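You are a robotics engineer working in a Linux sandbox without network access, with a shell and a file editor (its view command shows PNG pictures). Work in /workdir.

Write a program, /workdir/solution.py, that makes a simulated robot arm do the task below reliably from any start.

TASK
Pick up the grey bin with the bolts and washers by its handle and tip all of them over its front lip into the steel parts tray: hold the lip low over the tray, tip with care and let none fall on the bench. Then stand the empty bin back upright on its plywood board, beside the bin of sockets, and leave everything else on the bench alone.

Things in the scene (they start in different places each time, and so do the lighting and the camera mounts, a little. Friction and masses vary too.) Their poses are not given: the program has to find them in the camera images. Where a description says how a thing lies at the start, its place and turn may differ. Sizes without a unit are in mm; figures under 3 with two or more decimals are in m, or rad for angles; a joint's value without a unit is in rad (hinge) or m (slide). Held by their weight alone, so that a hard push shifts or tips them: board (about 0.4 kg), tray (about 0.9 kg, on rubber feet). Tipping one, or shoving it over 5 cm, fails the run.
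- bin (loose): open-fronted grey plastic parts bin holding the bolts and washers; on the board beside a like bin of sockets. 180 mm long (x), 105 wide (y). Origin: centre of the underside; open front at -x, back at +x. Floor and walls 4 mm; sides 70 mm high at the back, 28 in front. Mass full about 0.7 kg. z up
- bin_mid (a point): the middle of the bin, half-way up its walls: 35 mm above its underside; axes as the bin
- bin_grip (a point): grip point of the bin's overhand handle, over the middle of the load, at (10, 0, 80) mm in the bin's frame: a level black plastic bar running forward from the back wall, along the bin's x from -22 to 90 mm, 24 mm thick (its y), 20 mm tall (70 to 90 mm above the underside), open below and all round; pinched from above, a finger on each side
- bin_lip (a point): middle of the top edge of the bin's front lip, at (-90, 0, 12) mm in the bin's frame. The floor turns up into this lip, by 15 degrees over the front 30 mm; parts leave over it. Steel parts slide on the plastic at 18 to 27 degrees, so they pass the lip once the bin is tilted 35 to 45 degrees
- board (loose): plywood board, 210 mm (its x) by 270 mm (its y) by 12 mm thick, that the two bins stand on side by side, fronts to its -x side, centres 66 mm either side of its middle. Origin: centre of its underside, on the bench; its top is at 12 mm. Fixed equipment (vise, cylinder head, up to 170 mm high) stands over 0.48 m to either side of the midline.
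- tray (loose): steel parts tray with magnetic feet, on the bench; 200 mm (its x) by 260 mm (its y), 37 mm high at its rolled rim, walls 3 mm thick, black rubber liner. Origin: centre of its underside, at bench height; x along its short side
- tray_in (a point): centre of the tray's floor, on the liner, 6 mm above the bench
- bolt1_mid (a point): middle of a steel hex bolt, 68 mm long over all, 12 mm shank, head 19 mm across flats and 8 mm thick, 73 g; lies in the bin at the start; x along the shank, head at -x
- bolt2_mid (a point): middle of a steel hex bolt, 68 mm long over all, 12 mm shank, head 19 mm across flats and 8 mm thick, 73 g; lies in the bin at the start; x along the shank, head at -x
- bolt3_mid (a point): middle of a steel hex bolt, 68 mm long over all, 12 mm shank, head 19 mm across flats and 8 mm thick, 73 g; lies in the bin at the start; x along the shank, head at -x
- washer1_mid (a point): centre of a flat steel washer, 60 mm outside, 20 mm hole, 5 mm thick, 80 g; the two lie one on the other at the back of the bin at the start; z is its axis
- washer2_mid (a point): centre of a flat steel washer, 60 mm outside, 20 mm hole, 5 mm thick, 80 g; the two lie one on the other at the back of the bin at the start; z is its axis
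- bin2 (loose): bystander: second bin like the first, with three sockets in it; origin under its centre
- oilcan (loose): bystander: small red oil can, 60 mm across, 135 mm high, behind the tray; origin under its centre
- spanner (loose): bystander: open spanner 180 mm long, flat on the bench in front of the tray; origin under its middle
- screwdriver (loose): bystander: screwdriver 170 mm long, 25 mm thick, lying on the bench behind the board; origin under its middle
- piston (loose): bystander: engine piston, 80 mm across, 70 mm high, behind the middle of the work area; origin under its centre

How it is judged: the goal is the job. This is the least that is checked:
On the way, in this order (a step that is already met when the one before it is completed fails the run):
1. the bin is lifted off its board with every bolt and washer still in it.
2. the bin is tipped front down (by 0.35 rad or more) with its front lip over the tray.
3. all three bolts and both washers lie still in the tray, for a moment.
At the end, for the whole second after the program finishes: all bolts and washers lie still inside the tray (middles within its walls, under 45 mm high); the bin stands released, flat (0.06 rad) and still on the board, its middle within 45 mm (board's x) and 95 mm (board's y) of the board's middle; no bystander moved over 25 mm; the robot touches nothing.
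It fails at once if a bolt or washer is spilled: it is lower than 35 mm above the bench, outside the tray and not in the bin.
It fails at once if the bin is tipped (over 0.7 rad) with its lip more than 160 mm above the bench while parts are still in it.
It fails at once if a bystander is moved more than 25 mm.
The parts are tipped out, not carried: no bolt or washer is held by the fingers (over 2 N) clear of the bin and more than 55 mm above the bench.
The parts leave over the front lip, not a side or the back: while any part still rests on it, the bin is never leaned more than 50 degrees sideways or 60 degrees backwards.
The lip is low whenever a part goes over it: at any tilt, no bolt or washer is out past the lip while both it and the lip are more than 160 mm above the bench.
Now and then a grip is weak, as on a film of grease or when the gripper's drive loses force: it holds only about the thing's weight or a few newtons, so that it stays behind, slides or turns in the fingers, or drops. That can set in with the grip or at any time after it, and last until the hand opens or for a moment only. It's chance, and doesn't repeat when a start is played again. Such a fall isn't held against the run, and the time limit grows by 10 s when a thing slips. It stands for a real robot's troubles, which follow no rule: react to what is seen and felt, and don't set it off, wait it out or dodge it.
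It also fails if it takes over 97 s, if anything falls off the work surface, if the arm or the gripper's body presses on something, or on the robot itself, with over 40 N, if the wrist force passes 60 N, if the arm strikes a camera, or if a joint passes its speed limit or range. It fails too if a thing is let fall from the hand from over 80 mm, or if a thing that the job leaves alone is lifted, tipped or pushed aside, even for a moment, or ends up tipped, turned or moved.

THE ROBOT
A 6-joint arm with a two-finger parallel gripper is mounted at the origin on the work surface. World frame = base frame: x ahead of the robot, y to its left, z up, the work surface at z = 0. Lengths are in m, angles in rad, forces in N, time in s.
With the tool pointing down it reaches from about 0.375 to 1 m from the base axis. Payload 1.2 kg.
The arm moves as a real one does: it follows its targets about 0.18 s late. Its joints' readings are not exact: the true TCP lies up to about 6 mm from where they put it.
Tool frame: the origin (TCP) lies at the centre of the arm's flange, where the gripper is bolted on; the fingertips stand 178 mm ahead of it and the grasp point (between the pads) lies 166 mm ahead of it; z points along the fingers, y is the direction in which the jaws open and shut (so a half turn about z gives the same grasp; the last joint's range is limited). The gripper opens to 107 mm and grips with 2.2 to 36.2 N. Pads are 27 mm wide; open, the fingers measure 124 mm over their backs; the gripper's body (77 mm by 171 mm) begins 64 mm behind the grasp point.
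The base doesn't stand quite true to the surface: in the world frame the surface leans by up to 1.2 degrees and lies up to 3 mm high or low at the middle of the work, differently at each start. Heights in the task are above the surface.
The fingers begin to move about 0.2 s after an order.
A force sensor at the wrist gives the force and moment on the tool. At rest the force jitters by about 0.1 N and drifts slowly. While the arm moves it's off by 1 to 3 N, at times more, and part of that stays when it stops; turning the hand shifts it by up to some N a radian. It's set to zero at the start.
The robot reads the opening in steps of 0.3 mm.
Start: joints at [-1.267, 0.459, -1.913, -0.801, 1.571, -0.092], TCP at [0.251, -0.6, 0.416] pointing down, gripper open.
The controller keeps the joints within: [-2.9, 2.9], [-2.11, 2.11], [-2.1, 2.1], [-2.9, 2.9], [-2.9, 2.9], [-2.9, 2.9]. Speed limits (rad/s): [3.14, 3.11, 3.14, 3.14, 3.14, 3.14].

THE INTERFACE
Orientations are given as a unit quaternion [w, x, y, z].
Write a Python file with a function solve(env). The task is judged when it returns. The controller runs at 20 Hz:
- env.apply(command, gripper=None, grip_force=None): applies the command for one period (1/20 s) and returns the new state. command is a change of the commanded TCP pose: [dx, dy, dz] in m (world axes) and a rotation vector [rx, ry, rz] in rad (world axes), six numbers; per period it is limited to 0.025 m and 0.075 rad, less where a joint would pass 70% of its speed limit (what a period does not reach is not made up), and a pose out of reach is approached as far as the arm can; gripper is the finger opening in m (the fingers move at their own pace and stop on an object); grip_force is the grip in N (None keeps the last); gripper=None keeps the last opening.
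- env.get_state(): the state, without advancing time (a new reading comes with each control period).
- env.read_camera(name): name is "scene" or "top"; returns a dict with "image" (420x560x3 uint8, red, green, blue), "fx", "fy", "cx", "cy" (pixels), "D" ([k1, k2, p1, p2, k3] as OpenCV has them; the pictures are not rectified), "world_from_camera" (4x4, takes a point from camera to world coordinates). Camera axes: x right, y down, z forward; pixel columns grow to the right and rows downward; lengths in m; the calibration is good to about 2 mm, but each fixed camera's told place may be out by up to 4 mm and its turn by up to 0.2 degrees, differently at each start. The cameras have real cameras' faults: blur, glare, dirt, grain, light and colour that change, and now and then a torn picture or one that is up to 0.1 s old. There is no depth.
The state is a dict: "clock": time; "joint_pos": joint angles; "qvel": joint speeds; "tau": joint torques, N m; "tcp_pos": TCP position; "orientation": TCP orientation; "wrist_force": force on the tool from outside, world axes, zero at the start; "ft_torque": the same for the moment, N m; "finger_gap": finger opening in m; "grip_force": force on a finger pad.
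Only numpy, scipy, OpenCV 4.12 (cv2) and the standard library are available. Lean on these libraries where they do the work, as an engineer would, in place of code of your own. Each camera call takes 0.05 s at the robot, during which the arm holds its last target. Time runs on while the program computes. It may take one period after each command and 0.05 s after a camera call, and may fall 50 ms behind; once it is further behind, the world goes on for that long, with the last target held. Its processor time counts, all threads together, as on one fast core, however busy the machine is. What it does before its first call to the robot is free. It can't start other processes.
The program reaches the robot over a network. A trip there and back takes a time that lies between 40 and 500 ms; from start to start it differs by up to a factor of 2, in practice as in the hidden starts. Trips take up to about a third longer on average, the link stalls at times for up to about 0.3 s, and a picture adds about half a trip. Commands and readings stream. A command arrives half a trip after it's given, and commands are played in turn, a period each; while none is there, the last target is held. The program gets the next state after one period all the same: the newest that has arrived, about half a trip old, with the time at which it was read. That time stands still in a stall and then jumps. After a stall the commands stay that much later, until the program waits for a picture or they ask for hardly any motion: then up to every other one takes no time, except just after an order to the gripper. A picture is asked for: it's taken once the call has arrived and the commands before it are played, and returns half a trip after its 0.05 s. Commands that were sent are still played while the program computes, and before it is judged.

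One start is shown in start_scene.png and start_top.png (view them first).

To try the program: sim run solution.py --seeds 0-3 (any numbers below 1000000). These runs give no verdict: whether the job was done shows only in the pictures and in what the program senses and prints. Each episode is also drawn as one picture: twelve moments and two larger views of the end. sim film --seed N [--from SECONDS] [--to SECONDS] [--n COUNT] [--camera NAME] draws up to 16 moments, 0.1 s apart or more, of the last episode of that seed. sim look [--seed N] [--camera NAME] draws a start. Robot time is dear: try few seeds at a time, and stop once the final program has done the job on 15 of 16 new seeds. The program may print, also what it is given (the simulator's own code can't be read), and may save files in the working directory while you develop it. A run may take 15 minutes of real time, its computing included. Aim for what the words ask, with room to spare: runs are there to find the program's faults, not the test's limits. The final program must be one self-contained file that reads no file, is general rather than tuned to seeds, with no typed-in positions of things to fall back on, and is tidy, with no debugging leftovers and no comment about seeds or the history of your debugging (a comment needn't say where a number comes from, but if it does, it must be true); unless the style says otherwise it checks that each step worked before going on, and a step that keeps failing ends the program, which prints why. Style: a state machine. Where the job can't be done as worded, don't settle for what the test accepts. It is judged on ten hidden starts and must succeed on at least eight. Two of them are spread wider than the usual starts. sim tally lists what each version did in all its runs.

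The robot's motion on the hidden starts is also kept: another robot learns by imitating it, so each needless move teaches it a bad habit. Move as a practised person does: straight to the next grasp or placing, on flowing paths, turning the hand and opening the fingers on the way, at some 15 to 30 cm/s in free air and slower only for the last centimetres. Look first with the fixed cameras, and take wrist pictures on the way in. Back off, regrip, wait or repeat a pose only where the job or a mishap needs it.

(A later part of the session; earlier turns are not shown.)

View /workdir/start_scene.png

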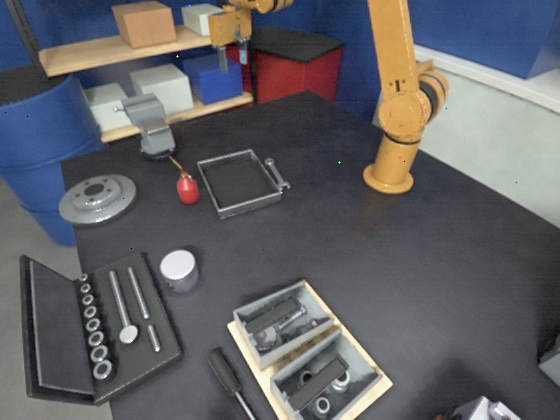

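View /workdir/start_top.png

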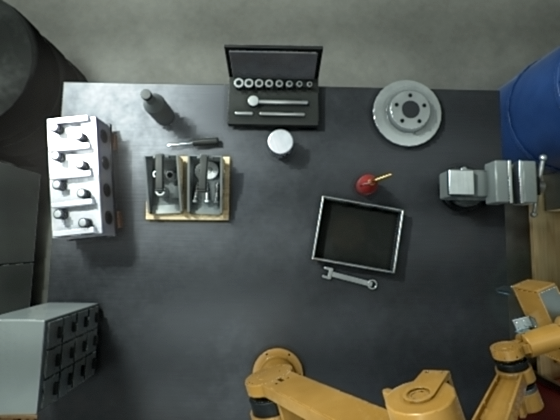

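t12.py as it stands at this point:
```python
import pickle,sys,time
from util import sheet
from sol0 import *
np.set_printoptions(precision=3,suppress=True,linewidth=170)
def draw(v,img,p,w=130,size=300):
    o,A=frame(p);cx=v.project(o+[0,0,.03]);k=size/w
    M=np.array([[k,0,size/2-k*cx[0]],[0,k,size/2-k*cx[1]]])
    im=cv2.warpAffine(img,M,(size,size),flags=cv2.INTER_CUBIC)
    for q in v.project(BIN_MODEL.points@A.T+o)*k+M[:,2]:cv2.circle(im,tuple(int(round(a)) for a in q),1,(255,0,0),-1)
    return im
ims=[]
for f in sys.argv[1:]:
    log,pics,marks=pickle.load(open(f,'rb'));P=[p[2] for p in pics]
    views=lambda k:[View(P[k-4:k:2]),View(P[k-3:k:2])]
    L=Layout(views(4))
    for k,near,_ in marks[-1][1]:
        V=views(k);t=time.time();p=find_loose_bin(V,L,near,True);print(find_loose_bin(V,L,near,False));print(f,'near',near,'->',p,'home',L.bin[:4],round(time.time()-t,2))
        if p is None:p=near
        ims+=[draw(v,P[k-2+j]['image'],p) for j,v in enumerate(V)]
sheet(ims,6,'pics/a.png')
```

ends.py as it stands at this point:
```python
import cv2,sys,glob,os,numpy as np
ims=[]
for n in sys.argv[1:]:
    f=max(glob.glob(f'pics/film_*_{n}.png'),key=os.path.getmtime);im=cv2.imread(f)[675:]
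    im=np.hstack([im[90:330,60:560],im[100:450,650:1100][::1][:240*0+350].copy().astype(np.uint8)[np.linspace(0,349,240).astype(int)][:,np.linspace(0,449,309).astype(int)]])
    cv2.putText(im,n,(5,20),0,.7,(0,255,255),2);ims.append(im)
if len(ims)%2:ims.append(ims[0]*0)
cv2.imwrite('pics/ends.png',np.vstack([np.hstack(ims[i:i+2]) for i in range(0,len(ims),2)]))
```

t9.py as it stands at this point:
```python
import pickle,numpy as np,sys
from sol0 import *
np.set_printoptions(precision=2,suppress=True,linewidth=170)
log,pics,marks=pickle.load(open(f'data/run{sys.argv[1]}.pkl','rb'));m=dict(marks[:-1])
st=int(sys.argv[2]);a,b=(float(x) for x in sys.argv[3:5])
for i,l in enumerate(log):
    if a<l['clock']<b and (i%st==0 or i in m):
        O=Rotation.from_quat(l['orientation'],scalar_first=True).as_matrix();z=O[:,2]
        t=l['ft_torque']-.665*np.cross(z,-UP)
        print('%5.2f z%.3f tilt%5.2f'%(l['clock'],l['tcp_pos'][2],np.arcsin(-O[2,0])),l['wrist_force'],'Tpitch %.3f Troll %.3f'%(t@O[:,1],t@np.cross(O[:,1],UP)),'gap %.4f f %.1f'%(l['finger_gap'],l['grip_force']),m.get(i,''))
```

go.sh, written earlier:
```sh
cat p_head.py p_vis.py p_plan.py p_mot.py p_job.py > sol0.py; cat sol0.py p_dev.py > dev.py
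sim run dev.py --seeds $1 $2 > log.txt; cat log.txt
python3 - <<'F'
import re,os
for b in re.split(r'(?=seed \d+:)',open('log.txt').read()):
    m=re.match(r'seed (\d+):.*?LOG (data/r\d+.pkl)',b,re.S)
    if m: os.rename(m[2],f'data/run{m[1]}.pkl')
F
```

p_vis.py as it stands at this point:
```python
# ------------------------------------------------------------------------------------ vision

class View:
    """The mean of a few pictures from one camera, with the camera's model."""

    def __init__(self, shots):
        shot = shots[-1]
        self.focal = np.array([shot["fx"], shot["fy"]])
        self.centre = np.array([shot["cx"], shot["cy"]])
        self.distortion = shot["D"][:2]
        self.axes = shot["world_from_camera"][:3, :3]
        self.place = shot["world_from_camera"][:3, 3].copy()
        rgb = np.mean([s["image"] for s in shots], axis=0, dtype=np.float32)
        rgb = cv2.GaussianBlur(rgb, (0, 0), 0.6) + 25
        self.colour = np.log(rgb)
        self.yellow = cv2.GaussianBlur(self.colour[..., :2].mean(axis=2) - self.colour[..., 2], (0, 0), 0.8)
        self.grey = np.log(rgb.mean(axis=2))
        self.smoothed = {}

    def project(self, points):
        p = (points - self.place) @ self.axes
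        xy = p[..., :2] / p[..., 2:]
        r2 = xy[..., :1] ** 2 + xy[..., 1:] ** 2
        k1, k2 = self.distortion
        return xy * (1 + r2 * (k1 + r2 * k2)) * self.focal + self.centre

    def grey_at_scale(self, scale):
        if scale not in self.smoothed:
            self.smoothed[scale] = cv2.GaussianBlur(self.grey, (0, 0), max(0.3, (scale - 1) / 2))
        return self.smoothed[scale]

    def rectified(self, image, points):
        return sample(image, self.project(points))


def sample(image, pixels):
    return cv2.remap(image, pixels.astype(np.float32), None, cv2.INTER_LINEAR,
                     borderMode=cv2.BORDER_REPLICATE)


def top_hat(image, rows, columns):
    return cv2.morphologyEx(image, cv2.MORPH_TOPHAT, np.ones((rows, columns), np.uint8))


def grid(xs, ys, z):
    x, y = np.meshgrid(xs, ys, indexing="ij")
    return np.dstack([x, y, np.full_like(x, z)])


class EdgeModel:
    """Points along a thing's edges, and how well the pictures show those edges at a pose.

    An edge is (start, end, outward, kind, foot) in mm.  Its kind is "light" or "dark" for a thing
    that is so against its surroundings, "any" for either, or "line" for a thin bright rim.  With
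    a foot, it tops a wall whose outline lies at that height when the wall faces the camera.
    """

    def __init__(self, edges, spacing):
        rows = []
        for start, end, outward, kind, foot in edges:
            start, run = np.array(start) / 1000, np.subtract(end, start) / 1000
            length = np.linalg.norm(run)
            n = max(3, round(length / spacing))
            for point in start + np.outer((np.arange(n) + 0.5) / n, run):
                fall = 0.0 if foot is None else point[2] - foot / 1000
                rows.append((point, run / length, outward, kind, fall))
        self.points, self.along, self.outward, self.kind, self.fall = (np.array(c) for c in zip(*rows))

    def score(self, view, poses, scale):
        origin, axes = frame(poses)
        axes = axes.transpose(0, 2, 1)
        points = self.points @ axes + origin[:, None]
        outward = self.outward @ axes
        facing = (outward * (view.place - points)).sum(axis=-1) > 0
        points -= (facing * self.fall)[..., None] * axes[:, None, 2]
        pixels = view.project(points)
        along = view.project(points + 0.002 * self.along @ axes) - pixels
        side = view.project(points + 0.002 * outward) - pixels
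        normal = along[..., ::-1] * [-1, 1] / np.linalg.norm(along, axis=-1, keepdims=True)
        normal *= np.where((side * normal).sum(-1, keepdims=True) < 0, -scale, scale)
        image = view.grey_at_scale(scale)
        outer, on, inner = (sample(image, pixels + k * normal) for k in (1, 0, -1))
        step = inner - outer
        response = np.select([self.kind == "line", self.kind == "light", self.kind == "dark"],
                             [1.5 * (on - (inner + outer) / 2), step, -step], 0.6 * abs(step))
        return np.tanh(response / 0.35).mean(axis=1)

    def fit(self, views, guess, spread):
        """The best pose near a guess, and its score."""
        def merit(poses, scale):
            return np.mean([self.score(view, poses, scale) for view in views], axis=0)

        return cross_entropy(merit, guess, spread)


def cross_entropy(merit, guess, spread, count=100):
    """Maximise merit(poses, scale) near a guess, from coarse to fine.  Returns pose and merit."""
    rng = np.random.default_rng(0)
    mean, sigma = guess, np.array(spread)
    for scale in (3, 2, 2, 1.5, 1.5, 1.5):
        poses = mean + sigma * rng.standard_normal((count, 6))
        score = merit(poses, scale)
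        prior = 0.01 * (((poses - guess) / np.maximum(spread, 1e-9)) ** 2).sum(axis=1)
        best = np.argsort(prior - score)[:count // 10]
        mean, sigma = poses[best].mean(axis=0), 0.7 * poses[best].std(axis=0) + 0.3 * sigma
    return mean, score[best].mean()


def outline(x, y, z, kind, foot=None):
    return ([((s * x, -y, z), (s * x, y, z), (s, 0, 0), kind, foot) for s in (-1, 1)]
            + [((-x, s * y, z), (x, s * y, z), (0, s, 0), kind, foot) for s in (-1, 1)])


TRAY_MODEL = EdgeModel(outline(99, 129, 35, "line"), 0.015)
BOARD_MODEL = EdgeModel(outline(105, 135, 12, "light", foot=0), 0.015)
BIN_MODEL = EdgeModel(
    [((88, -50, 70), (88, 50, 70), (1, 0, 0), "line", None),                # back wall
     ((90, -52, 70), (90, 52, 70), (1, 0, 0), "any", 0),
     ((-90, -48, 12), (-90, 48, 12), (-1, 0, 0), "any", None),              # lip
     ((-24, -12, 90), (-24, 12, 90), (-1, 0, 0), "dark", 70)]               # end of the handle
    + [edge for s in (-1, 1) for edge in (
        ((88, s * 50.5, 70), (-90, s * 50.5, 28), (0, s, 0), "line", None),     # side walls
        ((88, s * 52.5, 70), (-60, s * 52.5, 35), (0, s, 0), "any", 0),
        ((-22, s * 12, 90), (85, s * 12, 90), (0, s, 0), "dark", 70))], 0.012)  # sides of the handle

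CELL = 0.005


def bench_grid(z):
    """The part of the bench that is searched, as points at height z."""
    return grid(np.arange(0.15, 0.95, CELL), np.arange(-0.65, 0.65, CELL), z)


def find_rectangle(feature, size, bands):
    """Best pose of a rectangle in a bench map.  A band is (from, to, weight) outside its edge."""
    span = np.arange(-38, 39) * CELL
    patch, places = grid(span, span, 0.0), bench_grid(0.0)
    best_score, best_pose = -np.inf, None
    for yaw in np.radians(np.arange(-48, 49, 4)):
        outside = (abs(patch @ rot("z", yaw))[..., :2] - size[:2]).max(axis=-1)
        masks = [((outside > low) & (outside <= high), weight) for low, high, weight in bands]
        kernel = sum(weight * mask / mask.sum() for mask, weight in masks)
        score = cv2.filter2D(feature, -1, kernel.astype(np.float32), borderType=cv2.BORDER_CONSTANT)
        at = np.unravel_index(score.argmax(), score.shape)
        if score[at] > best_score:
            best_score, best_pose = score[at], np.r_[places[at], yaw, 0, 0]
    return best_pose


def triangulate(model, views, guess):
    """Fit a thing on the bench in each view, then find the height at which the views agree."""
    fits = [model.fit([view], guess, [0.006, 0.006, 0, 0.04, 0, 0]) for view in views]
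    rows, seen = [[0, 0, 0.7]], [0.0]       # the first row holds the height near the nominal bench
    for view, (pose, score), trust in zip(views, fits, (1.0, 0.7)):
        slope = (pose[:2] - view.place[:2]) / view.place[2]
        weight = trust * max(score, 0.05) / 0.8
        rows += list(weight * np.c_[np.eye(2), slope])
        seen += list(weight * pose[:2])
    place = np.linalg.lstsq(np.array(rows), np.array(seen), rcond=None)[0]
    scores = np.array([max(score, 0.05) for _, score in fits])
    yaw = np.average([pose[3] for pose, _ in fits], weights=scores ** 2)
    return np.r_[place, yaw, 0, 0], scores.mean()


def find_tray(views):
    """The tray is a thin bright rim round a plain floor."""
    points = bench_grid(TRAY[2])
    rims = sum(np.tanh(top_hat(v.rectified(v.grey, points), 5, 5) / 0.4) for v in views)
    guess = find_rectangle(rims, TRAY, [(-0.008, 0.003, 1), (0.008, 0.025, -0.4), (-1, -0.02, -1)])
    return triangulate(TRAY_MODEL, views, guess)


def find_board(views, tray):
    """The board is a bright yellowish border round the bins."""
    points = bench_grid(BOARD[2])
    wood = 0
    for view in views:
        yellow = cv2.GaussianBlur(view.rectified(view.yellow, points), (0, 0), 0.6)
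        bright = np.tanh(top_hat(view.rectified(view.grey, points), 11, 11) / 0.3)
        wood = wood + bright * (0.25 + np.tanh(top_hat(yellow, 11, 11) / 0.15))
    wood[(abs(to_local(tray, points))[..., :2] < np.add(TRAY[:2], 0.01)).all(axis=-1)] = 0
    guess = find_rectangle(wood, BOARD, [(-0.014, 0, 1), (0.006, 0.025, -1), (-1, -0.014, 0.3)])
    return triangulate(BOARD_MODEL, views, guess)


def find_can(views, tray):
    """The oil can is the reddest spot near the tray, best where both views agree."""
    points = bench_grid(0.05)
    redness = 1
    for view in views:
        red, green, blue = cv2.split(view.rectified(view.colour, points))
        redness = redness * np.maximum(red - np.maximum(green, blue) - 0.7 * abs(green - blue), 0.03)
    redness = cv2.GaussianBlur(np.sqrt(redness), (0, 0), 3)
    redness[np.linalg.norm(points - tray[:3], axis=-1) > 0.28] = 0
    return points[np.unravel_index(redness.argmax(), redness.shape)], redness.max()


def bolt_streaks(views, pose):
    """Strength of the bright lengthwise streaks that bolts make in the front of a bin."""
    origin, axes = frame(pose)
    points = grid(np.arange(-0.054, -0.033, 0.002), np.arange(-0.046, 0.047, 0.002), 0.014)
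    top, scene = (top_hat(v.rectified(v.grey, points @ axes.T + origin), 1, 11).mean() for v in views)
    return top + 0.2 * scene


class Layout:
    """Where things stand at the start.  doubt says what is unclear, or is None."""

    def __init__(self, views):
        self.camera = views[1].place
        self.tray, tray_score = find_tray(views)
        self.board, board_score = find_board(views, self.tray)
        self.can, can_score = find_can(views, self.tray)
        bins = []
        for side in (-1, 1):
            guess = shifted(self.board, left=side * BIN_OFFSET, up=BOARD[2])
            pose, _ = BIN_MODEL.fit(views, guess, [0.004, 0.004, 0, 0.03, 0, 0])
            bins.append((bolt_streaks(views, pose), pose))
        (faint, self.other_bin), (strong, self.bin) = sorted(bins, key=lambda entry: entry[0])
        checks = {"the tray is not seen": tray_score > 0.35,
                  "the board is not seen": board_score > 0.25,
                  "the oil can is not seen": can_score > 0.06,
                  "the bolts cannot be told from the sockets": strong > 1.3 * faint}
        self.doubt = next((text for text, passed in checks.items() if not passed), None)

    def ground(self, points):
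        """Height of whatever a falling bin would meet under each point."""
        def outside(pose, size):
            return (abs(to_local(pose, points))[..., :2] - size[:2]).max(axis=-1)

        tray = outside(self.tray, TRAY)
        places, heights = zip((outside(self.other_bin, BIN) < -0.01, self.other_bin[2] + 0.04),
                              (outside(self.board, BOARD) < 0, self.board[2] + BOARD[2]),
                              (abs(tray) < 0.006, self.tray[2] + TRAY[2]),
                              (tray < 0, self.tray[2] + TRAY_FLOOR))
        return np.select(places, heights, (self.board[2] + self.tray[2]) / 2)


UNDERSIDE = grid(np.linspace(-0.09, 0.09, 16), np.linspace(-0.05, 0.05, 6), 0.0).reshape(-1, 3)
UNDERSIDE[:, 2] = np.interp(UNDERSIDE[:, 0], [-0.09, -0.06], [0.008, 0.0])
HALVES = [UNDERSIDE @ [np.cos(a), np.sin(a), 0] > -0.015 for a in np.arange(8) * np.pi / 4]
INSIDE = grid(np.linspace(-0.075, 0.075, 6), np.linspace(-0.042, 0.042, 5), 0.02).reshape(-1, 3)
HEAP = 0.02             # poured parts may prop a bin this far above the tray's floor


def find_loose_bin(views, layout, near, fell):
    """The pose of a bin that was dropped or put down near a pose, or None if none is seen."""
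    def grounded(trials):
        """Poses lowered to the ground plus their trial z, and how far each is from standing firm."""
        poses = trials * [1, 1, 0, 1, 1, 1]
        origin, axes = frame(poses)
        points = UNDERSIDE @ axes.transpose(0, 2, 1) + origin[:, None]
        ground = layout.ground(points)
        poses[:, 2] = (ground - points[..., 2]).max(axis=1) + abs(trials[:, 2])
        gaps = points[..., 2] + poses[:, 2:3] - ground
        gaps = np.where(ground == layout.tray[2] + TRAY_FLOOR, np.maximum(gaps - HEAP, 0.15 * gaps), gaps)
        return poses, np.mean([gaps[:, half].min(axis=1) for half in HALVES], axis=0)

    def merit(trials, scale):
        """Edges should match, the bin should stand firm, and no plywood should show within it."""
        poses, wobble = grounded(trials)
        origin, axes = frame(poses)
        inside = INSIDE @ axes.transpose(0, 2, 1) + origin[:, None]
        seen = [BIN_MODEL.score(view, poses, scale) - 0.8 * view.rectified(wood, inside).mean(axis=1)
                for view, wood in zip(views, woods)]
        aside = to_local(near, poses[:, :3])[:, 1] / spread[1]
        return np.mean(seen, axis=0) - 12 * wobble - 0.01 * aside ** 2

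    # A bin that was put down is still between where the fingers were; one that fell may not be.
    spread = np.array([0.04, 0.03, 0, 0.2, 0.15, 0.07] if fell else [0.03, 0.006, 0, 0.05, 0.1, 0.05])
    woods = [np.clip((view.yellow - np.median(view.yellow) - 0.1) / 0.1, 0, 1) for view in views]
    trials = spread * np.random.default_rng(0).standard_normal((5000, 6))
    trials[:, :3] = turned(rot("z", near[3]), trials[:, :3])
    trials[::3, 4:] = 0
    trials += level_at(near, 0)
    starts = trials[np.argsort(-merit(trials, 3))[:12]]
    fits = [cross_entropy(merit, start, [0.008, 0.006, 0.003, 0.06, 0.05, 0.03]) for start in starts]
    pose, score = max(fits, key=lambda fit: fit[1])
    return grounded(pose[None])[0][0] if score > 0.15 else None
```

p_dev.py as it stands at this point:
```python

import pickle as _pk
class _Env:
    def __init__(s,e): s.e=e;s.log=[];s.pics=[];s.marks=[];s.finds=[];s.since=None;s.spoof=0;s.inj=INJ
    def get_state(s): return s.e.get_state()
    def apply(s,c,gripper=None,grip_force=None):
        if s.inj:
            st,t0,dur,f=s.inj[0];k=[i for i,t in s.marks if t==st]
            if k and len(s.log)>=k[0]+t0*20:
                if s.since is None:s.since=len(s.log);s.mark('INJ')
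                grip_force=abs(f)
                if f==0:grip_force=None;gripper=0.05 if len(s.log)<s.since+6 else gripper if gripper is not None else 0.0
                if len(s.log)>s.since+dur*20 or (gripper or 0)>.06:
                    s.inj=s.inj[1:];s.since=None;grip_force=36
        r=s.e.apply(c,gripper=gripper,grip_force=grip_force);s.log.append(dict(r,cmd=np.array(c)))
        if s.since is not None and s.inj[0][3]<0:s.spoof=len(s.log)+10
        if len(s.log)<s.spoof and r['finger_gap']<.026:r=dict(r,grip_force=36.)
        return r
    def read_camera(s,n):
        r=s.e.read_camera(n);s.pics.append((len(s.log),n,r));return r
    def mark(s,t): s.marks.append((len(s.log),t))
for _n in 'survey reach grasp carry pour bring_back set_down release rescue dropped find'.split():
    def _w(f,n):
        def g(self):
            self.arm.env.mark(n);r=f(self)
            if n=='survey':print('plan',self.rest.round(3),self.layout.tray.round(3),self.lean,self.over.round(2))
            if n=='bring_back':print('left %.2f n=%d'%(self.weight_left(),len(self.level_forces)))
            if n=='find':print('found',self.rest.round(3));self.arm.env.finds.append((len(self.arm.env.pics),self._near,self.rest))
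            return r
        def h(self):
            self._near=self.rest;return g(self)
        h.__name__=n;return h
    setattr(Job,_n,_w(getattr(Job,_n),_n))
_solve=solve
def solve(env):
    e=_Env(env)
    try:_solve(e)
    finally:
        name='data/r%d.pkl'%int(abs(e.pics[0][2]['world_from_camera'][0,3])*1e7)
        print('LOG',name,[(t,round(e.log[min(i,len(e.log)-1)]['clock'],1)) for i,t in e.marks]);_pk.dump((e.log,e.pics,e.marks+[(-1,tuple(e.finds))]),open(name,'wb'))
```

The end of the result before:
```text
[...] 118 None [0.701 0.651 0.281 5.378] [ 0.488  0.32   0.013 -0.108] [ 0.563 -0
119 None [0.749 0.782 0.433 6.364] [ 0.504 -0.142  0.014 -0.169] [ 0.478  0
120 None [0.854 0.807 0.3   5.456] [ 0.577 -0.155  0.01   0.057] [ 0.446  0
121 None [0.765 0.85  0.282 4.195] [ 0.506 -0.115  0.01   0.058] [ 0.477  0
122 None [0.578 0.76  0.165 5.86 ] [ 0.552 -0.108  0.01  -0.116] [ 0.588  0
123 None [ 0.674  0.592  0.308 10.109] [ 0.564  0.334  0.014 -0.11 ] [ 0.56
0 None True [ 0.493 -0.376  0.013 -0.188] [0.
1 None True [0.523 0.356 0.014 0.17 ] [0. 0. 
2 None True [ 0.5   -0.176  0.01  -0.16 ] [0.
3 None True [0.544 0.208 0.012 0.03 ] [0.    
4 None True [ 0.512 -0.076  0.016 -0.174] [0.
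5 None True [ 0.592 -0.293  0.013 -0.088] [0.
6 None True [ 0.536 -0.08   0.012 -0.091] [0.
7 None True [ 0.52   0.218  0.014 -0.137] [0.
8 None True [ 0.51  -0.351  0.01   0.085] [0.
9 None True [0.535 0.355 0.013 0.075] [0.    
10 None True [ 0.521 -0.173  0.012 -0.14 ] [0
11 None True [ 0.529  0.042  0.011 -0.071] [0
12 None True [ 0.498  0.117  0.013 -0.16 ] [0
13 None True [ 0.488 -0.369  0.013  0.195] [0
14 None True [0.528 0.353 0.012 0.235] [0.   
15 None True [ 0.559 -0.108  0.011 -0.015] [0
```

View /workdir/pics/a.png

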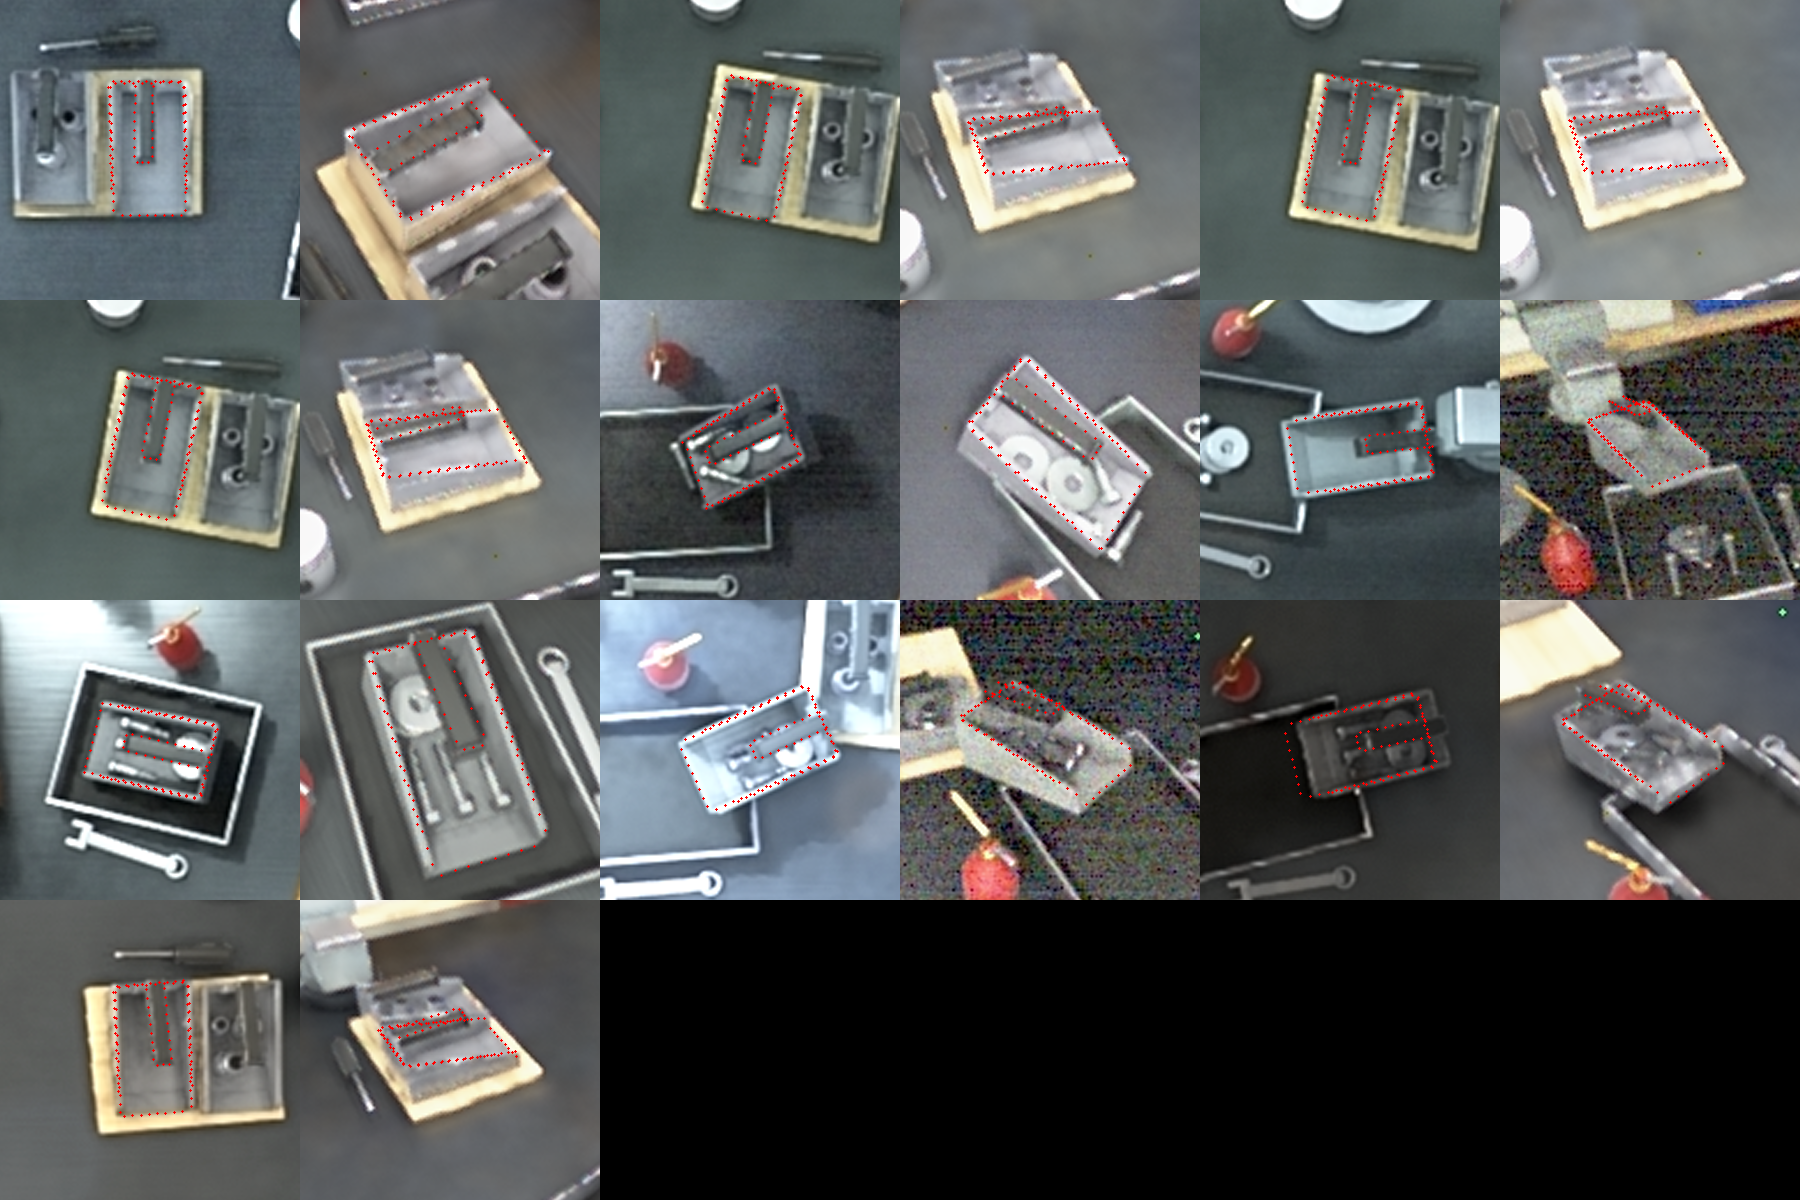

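```bash
cd /workdir; python3 - <<'E'
def sub(f,*pairs):
    s=open(f).read()
    for a,b in pairs:
        assert a in s,(f,a); s=s.replace(a,b)
    open(f,'w').write(s)
sub('p_vis.py',('''    pose, score = max(fits, key=lambda fit: fit[1])
''','''    fits.append(cross_entropy(merit, max(fits, key=lambda fit: fit[1])[0],
                              [0.012, 0.004, 0.002, 0.04, 0.08, 0.04], count=500))
    pose, score = max(fits, key=lambda fit: fit[1])
    if abs(pose[4:]).max() < 0.09:      # less than the pictures can tell from flat
        pose = level_at(pose, 0)
'''))
sub('p_dev.py',("gripper=0.05 if len(s.log)<s.since+6","gripper=0.03 if len(s.log)<s.since+3"))
E
cat p_head.py p_vis.py p_plan.py p_mot.py p_job.py > sol0.py; python3 t12.py drops/* | grep near;  INJ="[('bring_back',2.2,1,0)]" bash go.sh 102 --film; INJ="[('pour',-0.0,1.3,-3.2)]" bash go.sh 107 --film; python3 ends.py 102 107; python3 t9.py 102 1 15.2 16.6
```

View /workdir/pics/ends.png

```text
drops/a3.pkl near [0.544 0.207 0.012 0.031 0.    0.   ] -> [0.531 0.205 0.012 0.025 0.    0.   ] home [0.544 0.208 0.012 0.03 ] 2.54
drops/a4.pkl near [ 0.512 -0.075  0.013 -0.177  0.     0.   ] -> [ 0.497 -0.072  0.016 -0.192 -0.    -0.   ] home [ 0.512 -0.076  0.016 -0.174] 2.54
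drops/a4.pkl near [ 0.512 -0.075  0.013 -0.177  0.     0.   ] -> [ 0.509 -0.075  0.016 -0.199 -0.     0.   ] home [ 0.512 -0.076  0.016 -0.174] 2.57
drops/a4.pkl near [ 0.512 -0.075  0.013 -0.177  0.     0.   ] -> [ 0.506 -0.072  0.016 -0.199 -0.    -0.   ] home [ 0.512 -0.076  0.016 -0.174] 2.28
drops/b13.pkl near [ 0.473  0.17   0.043 -1.128  0.417  0.   ] -> [ 0.475  0.183  0.018 -1.176  0.275 -0.128] home [ 0.488 -0.369  0.013  0.195] 1.97
drops/b14.pkl near [ 0.562 -0.326  0.039 -1.586  0.813  0.002] -> [ 0.563 -0.387  0.047 -1.403 -0.258  0.033] home [0.528 0.353 0.012 0.235] 2.16
drops/b15.pkl near [ 0.531  0.291  0.015 -1.784  0.     0.   ] -> [ 0.534  0.295  0.007 -1.781 -0.     0.   ] home [ 0.559 -0.108  0.011 -0.015] 2.37
drops/b5.pkl near [ 0.472 -0.008  0.071 -1.235  0.171 -0.001] -> [ 0.486 -0.019  0.062 -1.135 -0.263  0.082] home [ 0.592 -0.293  0.013 -0.088] 2.36
drops/c111.pkl near [ 0.462  0.025  0.049 -1.21   0.261  0.001] -> [ 0.475  0.012  0.067 -1.352 -0.359 -0.044] home [ 0.5   -0.28   0.011  0.042] 2.32
drops/c111.pkl near [ 0.5   -0.28   0.011  0.042  0.     0.   ] -> [ 0.506 -0.289  0.011  0.063  0.    -0.   ] home [ 0.5   -0.28   0.011  0.042] 2.41
seed 102: ran (30.97 s, 1.43 s of it while the program computed)
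  peaks (forces smoothed over 0.04 s; joint_speed as a share of its limit): {'wrist_N': 8.87, 'joint_speed': 0.45}
  printed:
    plan [ 0.595 -0.099  0.013 -0.066  0.     0.   ] [0.5   0.205 0.002 0.035 0.    0.   ] 0.0 [ 0.53  0.08  0.04 -1.27  0.    0.  ]
    left -0.34 n=21
    15.7 s: the bin left the fingers; next: dropped
    found [ 0.572 -0.106  0.013 -0.312  0.     0.   ]
    left -1.00 n=7
    done: the parts are tipped out and the bin is back on its board
    LOG data/r3793711.pkl [('survey', 1.2), ('reach', 1.2), ('grasp', 6.4), ('carry', 7.1), ('pour', 9.7), ('bring_back', 12.9), ('INJ', 15.1), ('set_down', 15.3), ('dropped', 15.8), ('find', 16.6), ('reach', 21.6), ('grasp', 24.9), ('bring_back', 25.5), ('set_down', 27.0), ('release', 28.5)]
seed 102 drawn, picture: /workdir/pics/film_70_102.png
1 run
seed 107: ran (30.87 s, 1.43 s of it while the program computed)
  peaks (forces smoothed over 0.04 s; joint_speed as a share of its limit): {'wrist_N': 7.91, 'joint_speed': 0.58}
  printed:
    plan [ 0.461 -0.316  0.011  0.051  0.     0.   ] [ 0.431  0.104 -0.001  0.24   0.     0.   ] 0.0 [ 0.47 -0.02  0.04 -1.2   0.    0.  ]
    10.1 s: the bin left the fingers; next: dropped
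    found [ 0.454  0.017  0.007 -1.185  0.224 -0.041]
    left -1.35 n=25
    done: the parts are tipped out and the bin is back on its board
    LOG data/r3836231.pkl [('survey', 0.9), ('reach', 0.9), ('grasp', 6.2), ('carry', 7.0), ('pour', 9.6), ('INJ', 9.6), ('dropped', 10.2), ('find', 10.9), ('reach', 15.4), ('grasp', 18.7), ('carry', 19.3), ('pour', 21.3), ('bring_back', 24.5), ('set_down', 27.1), ('release', 28.5)]
seed 107 drawn, picture: /workdir/pics/film_71_107.png
1 run
15.22 z0.342 tilt 0.00 [ 0.42 -0.23 -2.63] Tpitch 0.022 Troll 0.005 gap 0.0237 f 36.0 
15.26 z0.342 tilt 0.00 [ 0.03  0.2  -2.71] Tpitch 0.026 Troll 0.002 gap 0.0237 f 36.0 
15.31 z0.341 tilt 0.00 [ 0.22  0.15 -2.04] Tpitch 0.024 Troll -0.003 gap 0.0237 f 36.0 set_down
15.37 z0.339 tilt 0.00 [ 0.34 -0.51 -1.85] Tpitch 0.027 Troll -0.010 gap 0.0237 f 36.0 
15.42 z0.337 tilt 0.00 [ 0.48 -0.11 -2.26] Tpitch -0.002 Troll -0.005 gap 0.0237 f 36.0 
15.47 z0.334 tilt-0.00 [-0.15 -0.28 -0.13] Tpitch 0.031 Troll -0.005 gap 0.0247 f 0.0 
15.52 z0.331 tilt-0.00 [0.19 0.05 0.1 ] Tpitch 0.011 Troll 0.001 gap 0.0282 f 0.0 
15.57 z0.327 tilt 0.00 [ 0.44 -0.11  0.66] Tpitch 0.020 Troll -0.005 gap 0.0292 f 0.0 
15.62 z0.323 tilt 0.00 [0.83 0.21 0.32] Tpitch 0.006 Troll -0.004 gap 0.0289 f 0.0 
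15.67 z0.318 tilt 0.00 [ 0.97  0.64 -0.01] Tpitch 0.004 Troll 0.009 gap 0.0230 f 0.0 
15.71 z0.313 tilt 0.00 [0.53 0.79 0.09] Tpitch 0.011 Troll 0.019 gap 0.0153 f 0.0 
15.77 z0.306 tilt 0.00 [ 0.6   0.21 -0.12] Tpitch 0.013 Troll 0.013 gap 0.0052 f 0.0 dropped
15.82 z0.301 tilt 0.00 [ 0.79 -0.01 -0.44] Tpitch 0.012 Troll 0.014 gap 0.0017 f 0.0 
15.87 z0.295 tilt 0.00 [0.71 0.1  0.06] Tpitch 0.011 Troll 0.007 gap 0.0007 f 0.0 
15.91 z0.290 tilt-0.00 [0.91 0.08 0.26] Tpitch 0.020 Troll 0.015 gap 0.0003 f 0.0 
15.97 z0.284 tilt-0.00 [0.55 0.13 0.  ] Tpitch 0.020 Troll 0.011 gap 0.0003 f 0.0 
16.01 z0.280 tilt-0.00 [ 0.72  0.41 -0.59] Tpitch 0.009 Troll 0.012 gap 0.0003 f 0.0 
16.06 z0.277 tilt-0.00 [ 0.55  0.03 -2.18] Tpitch 0.011 Troll 0.010 gap 0.0003 f 0.0 
16.12 z0.282 tilt-0.01 [ 0.06 -0.51 -2.54] Tpitch 0.040 Troll 0.010 gap 0.0003 f 0.0 
16.17 z0.293 tilt-0.01 [-0.22 -0.86 -1.29] Tpitch 0.031 Troll 0.009 gap 0.0003 f 0.0 
16.22 z0.306 tilt-0.01 [-0.18  0.03  0.79] Tpitch 0.016 Troll 0.013 gap 0.0003 f 0.0 
16.27 z0.316 tilt-0.00 [ 0.15 -0.22  0.98] Tpitch 0.011 Troll 0.009 gap 0.0003 f 0.0 
16.31 z0.322 tilt 0.00 [0.28 0.03 1.39] Tpitch 0.007 Troll 0.016 gap 0.0007 f 0.0 
16.37 z0.326 tilt 0.00 [0.48 0.25 0.73] Tpitch 0.011 Troll 0.010 gap 0.0077 f 0.0 
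16.41 z0.327 tilt 0.00 [0.62 0.29 0.45] Tpitch 0.015 Troll 0.011 gap 0.0150 f 0.0 
16.47 z0.327 tilt 0.00 [ 0.49  0.2  -0.01] Tpitch 0.019 Troll 0.008 gap 0.0264 f 0.0 
16.52 z0.328 tilt 0.00 [ 0.36  0.21 -0.07] Tpitch 0.016 Troll 0.012 gap 0.0369 f 0.0 
16.57 z0.328 tilt 0.00 [ 0.45  0.25 -0.09] Tpitch 0.019 Troll 0.008 gap 0.0473 f 0.0
```

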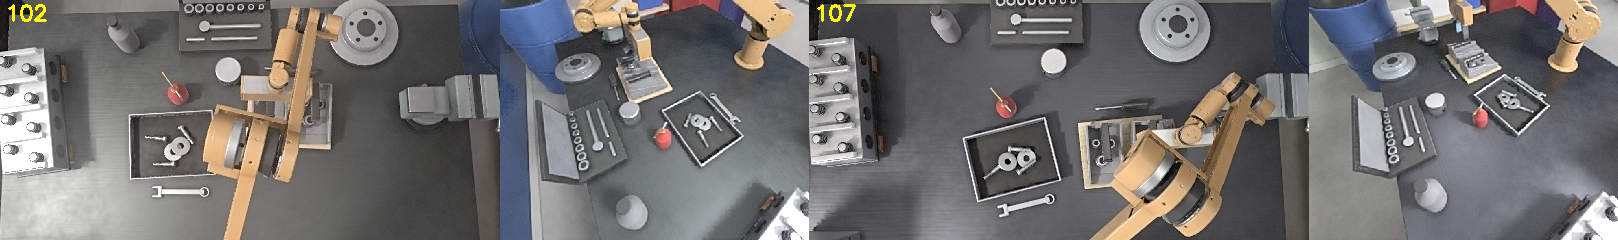

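```bash
cd /workdir; cp sol0.py solution.py; python3 -m pyflakes solution.py 2>/dev/null; awk 'length>110{print FNR": "length}' solution.py; grep -n "print\|dbg" solution.py; sim run solution.py --seeds 200-207 --film | grep -v drawn; python3 ends.py 200 201 202 203 204 205 206 207
```

View /workdir/pics/ends.png

```text
440:    """Level distance from a point to the footprint of a bin at each pose."""
902:        print(f"{self.arm.state['clock']:.1f} s: {trouble}; next: {state.__name__}")
907:        print("done: the parts are tipped out and the bin is back on its board")
911:        print(f"stopped: {reason}")
seed 200: ran (19.87 s, 0.23 s of it while the program computed)
  peaks (forces smoothed over 0.04 s; joint_speed as a share of its limit): {'wrist_N': 7.56, 'joint_speed': 0.37}
  printed:
    done: the parts are tipped out and the bin is back on its board
seed 201: ran (19.33 s, 0.24 s of it while the program computed)
  peaks (forces smoothed over 0.04 s; joint_speed as a share of its limit): {'wrist_N': 7.37, 'joint_speed': 0.49}
  printed:
    done: the parts are tipped out and the bin is back on its board
seed 202: ran (18.87 s, 0.24 s of it while the program computed)
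  peaks (forces smoothed over 0.04 s; joint_speed as a share of its limit): {'wrist_N': 7.08, 'joint_speed': 0.48}
  printed:
    done: the parts are tipped out and the bin is back on its board
seed 203: ran (19.25 s, 0.24 s of it while the program computed)
  peaks (forces smoothed over 0.04 s; joint_speed as a share of its limit): {'wrist_N': 8.27, 'joint_speed': 0.53}
  printed:
    done: the parts are tipped out and the bin is back on its board
seed 204: ran (18.85 s, 0.23 s of it while the program computed)
  peaks (forces smoothed over 0.04 s; joint_speed as a share of its limit): {'wrist_N': 7.56, 'joint_speed': 0.49}
  printed:
    done: the parts are tipped out and the bin is back on its board
seed 205: ran (20.78 s, 0.23 s of it while the program computed)
  peaks (forces smoothed over 0.04 s; joint_speed as a share of its limit): {'wrist_N': 7.4, 'joint_speed': 0.38}
  printed:
    done: the parts are tipped out and the bin is back on its board
seed 206: ran (18.86 s, 0.25 s of it while the program computed)
  peaks (forces smoothed over 0.04 s; joint_speed as a share of its limit): {'wrist_N': 8.36, 'joint_speed': 0.52}
  printed:
    done: the parts are tipped out and the bin is back on its board
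seed 207: ran (18.84 s, 0.21 s of it while the program computed)
  peaks (forces smoothed over 0.04 s; joint_speed as a share of its limit): {'wrist_N': 7.78, 'joint_speed': 0.49}
  printed:
    done: the parts are tipped out and the bin is back on its board
8 run
```

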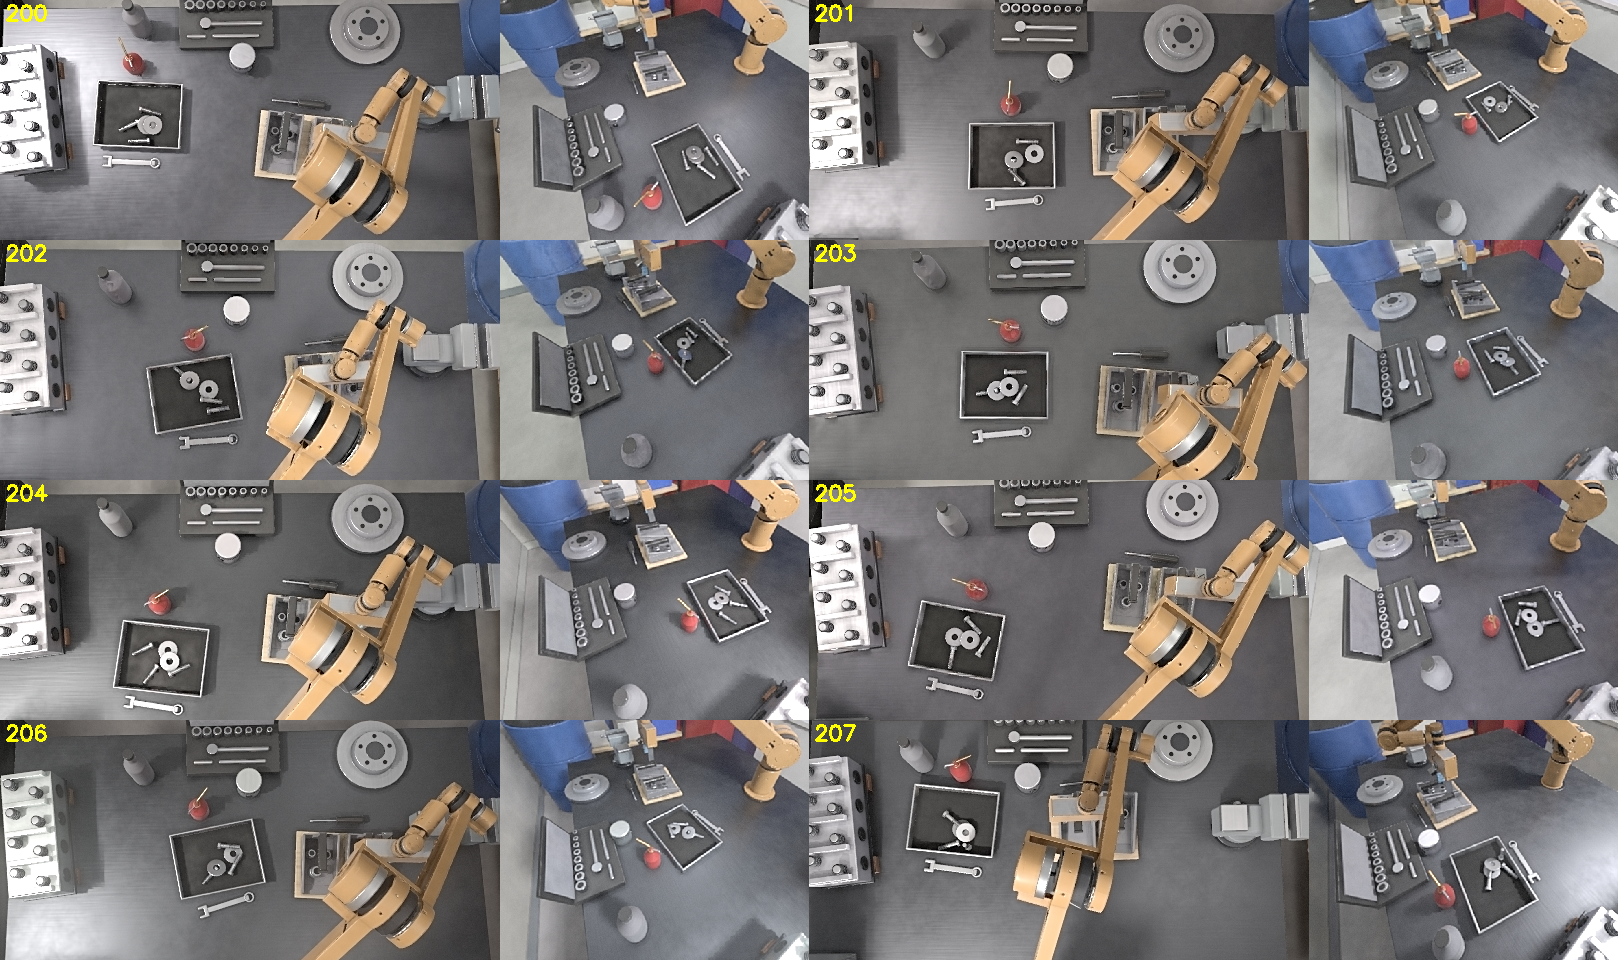

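```bash
cd /workdir; sim run solution.py --seeds 208-215 --film | grep -v drawn; python3 ends.py 208 209 210 211 212 213 214 215; sim tally
```

View /workdir/pics/ends.png

```text
seed 208: ran (18.53 s, 0.22 s of it while the program computed)
  peaks (forces smoothed over 0.04 s; joint_speed as a share of its limit): {'wrist_N': 7.51, 'joint_speed': 0.52}
  printed:
    done: the parts are tipped out and the bin is back on its board
seed 209: ran (22.72 s, 0.22 s of it while the program computed)
  peaks (forces smoothed over 0.04 s; joint_speed as a share of its limit): {'wrist_N': 8.23, 'joint_speed': 0.36}
  printed:
    done: the parts are tipped out and the bin is back on its board
seed 210: ran (20.11 s, 0.23 s of it while the program computed)
  peaks (forces smoothed over 0.04 s; joint_speed as a share of its limit): {'wrist_N': 8.48, 'joint_speed': 0.38}
  printed:
    done: the parts are tipped out and the bin is back on its board
seed 211: ran (19.02 s, 0.21 s of it while the program computed)
  peaks (forces smoothed over 0.04 s; joint_speed as a share of its limit): {'wrist_N': 7.27, 'joint_speed': 0.52}
  printed:
    done: the parts are tipped out and the bin is back on its board
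seed 212: ran (18.97 s, 0.22 s of it while the program computed)
  peaks (forces smoothed over 0.04 s; joint_speed as a share of its limit): {'wrist_N': 7.63, 'joint_speed': 0.39}
  printed:
    done: the parts are tipped out and the bin is back on its board
seed 213: ran (19.47 s, 0.21 s of it while the program computed)
  peaks (forces smoothed over 0.04 s; joint_speed as a share of its limit): {'wrist_N': 7.7, 'joint_speed': 0.47}
  printed:
    done: the parts are tipped out and the bin is back on its board
seed 214: ran (19.97 s, 0.24 s of it while the program computed)
  peaks (forces smoothed over 0.04 s; joint_speed as a share of its limit): {'wrist_N': 7.13, 'joint_speed': 0.49}
  printed:
    done: the parts are tipped out and the bin is back on its board
seed 215: ran (19.97 s, 0.25 s of it while the program computed)
  peaks (forces smoothed over 0.04 s; joint_speed as a share of its limit): {'wrist_N': 7.82, 'joint_speed': 0.43}
  printed:
    done: the parts are tipped out and the bin is back on its board
8 run
versions 1-7: 51 runs
version 8, dev.py: 6 runs, on seeds 7-12; peak wrist force 15 N, highest fall 16 mm, largest shift of a thing to be left alone 0 mm
version 9, dev.py: 2 runs, on seeds 3-4; peak wrist force 32 N, highest fall 10 mm, largest shift of a thing to be left alone 0 mm
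version 10, dev.py: 1 runs, on seeds 13; peak wrist force 16 N, highest fall 27 mm, largest shift of a thing to be left alone 0 mm
version 11, dev.py: 1 runs, on seeds 14; peak wrist force 8 N, highest fall 15 mm, largest shift of a thing to be left alone 0 mm
version 12, dev.py: 1 runs, on seeds 15; peak wrist force 10 N, highest fall 8 mm, largest shift of a thing to be left alone 0 mm
version 13, dev.py: 1 runs, on seeds 5; peak wrist force 8 N, highest fall 37 mm, largest shift of a thing to be left alone 0 mm
version 14, dev.py: 4 runs, on seeds 104,110,112,118; peak wrist force 8 N, highest fall 12 mm, largest shift of a thing to be left alone 0 mm
version 15, dev.py: 1 runs, on seeds 111; peak wrist force 26 N, highest fall 15 mm, largest shift of a thing to be left alone 0 mm
version 16, dev.py: 1 runs, on seeds 102; peak wrist force 60 N, highest fall 57 mm, largest shift of a thing to be left alone 3 mm
version 17, dev.py: 1 runs, on seeds 102; peak wrist force 9 N, highest fall 62 mm, largest shift of a thing to be left alone 0 mm
version 18, dev.py: 1 runs, on seeds 107; peak wrist force 8 N, highest fall 10 mm, largest shift of a thing to be left alone 0 mm
version 19, solution.py as it stands: 16 runs, on seeds 200-215; peak wrist force 8 N, highest fall 12 mm, largest shift of a thing to be left alone 0 mm
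```

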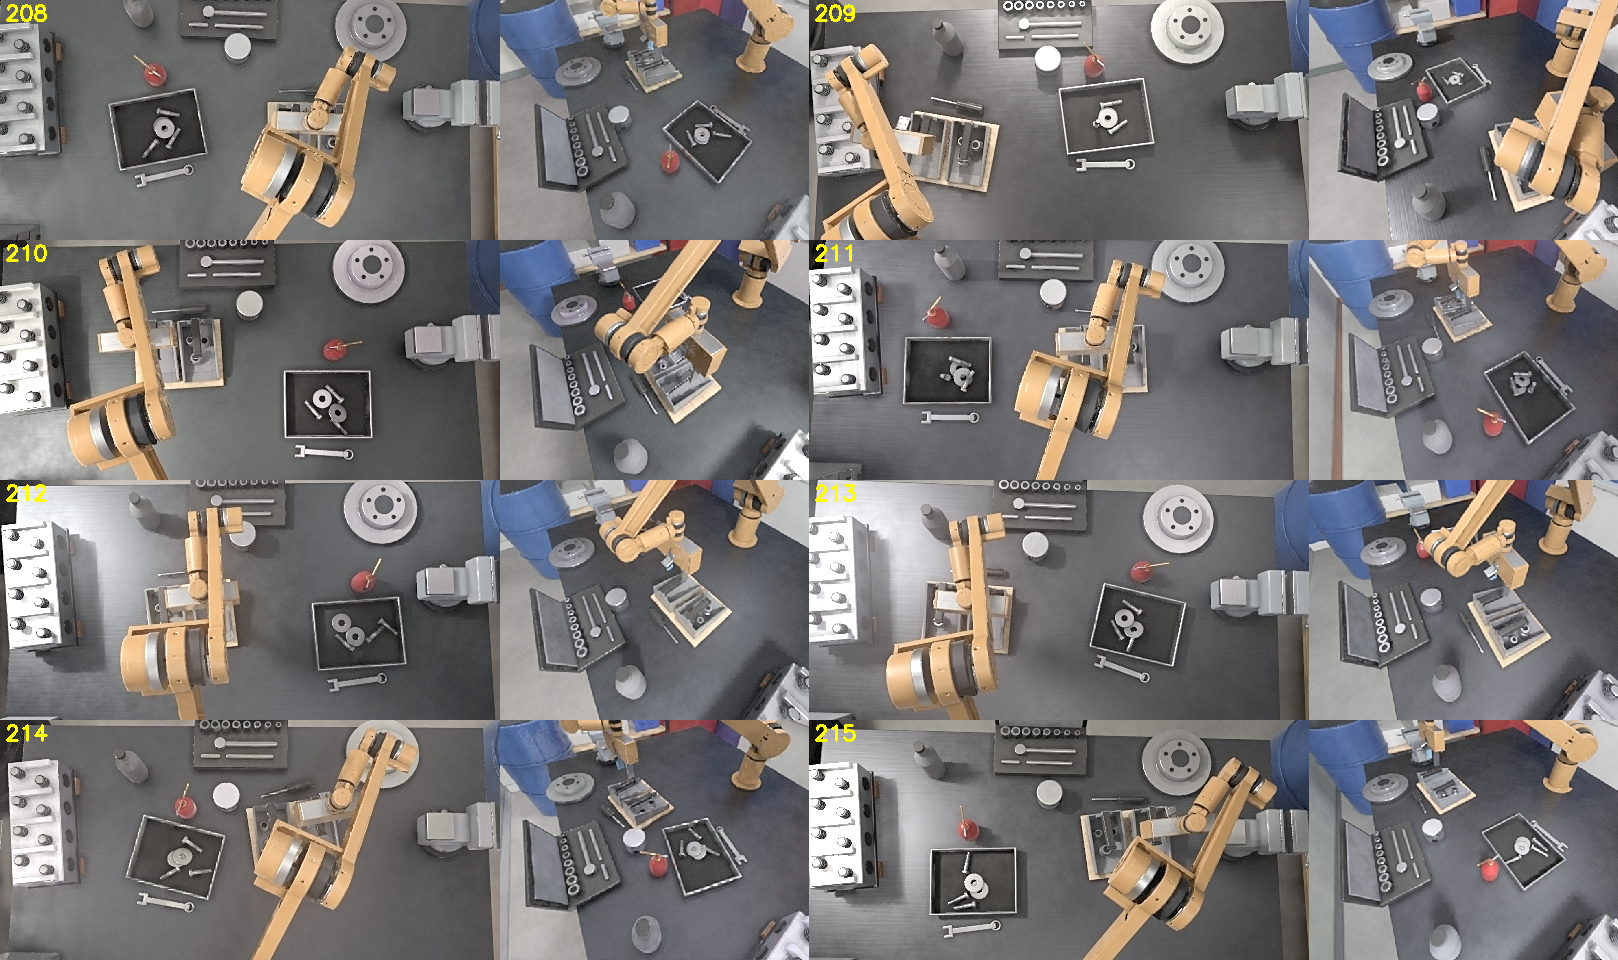

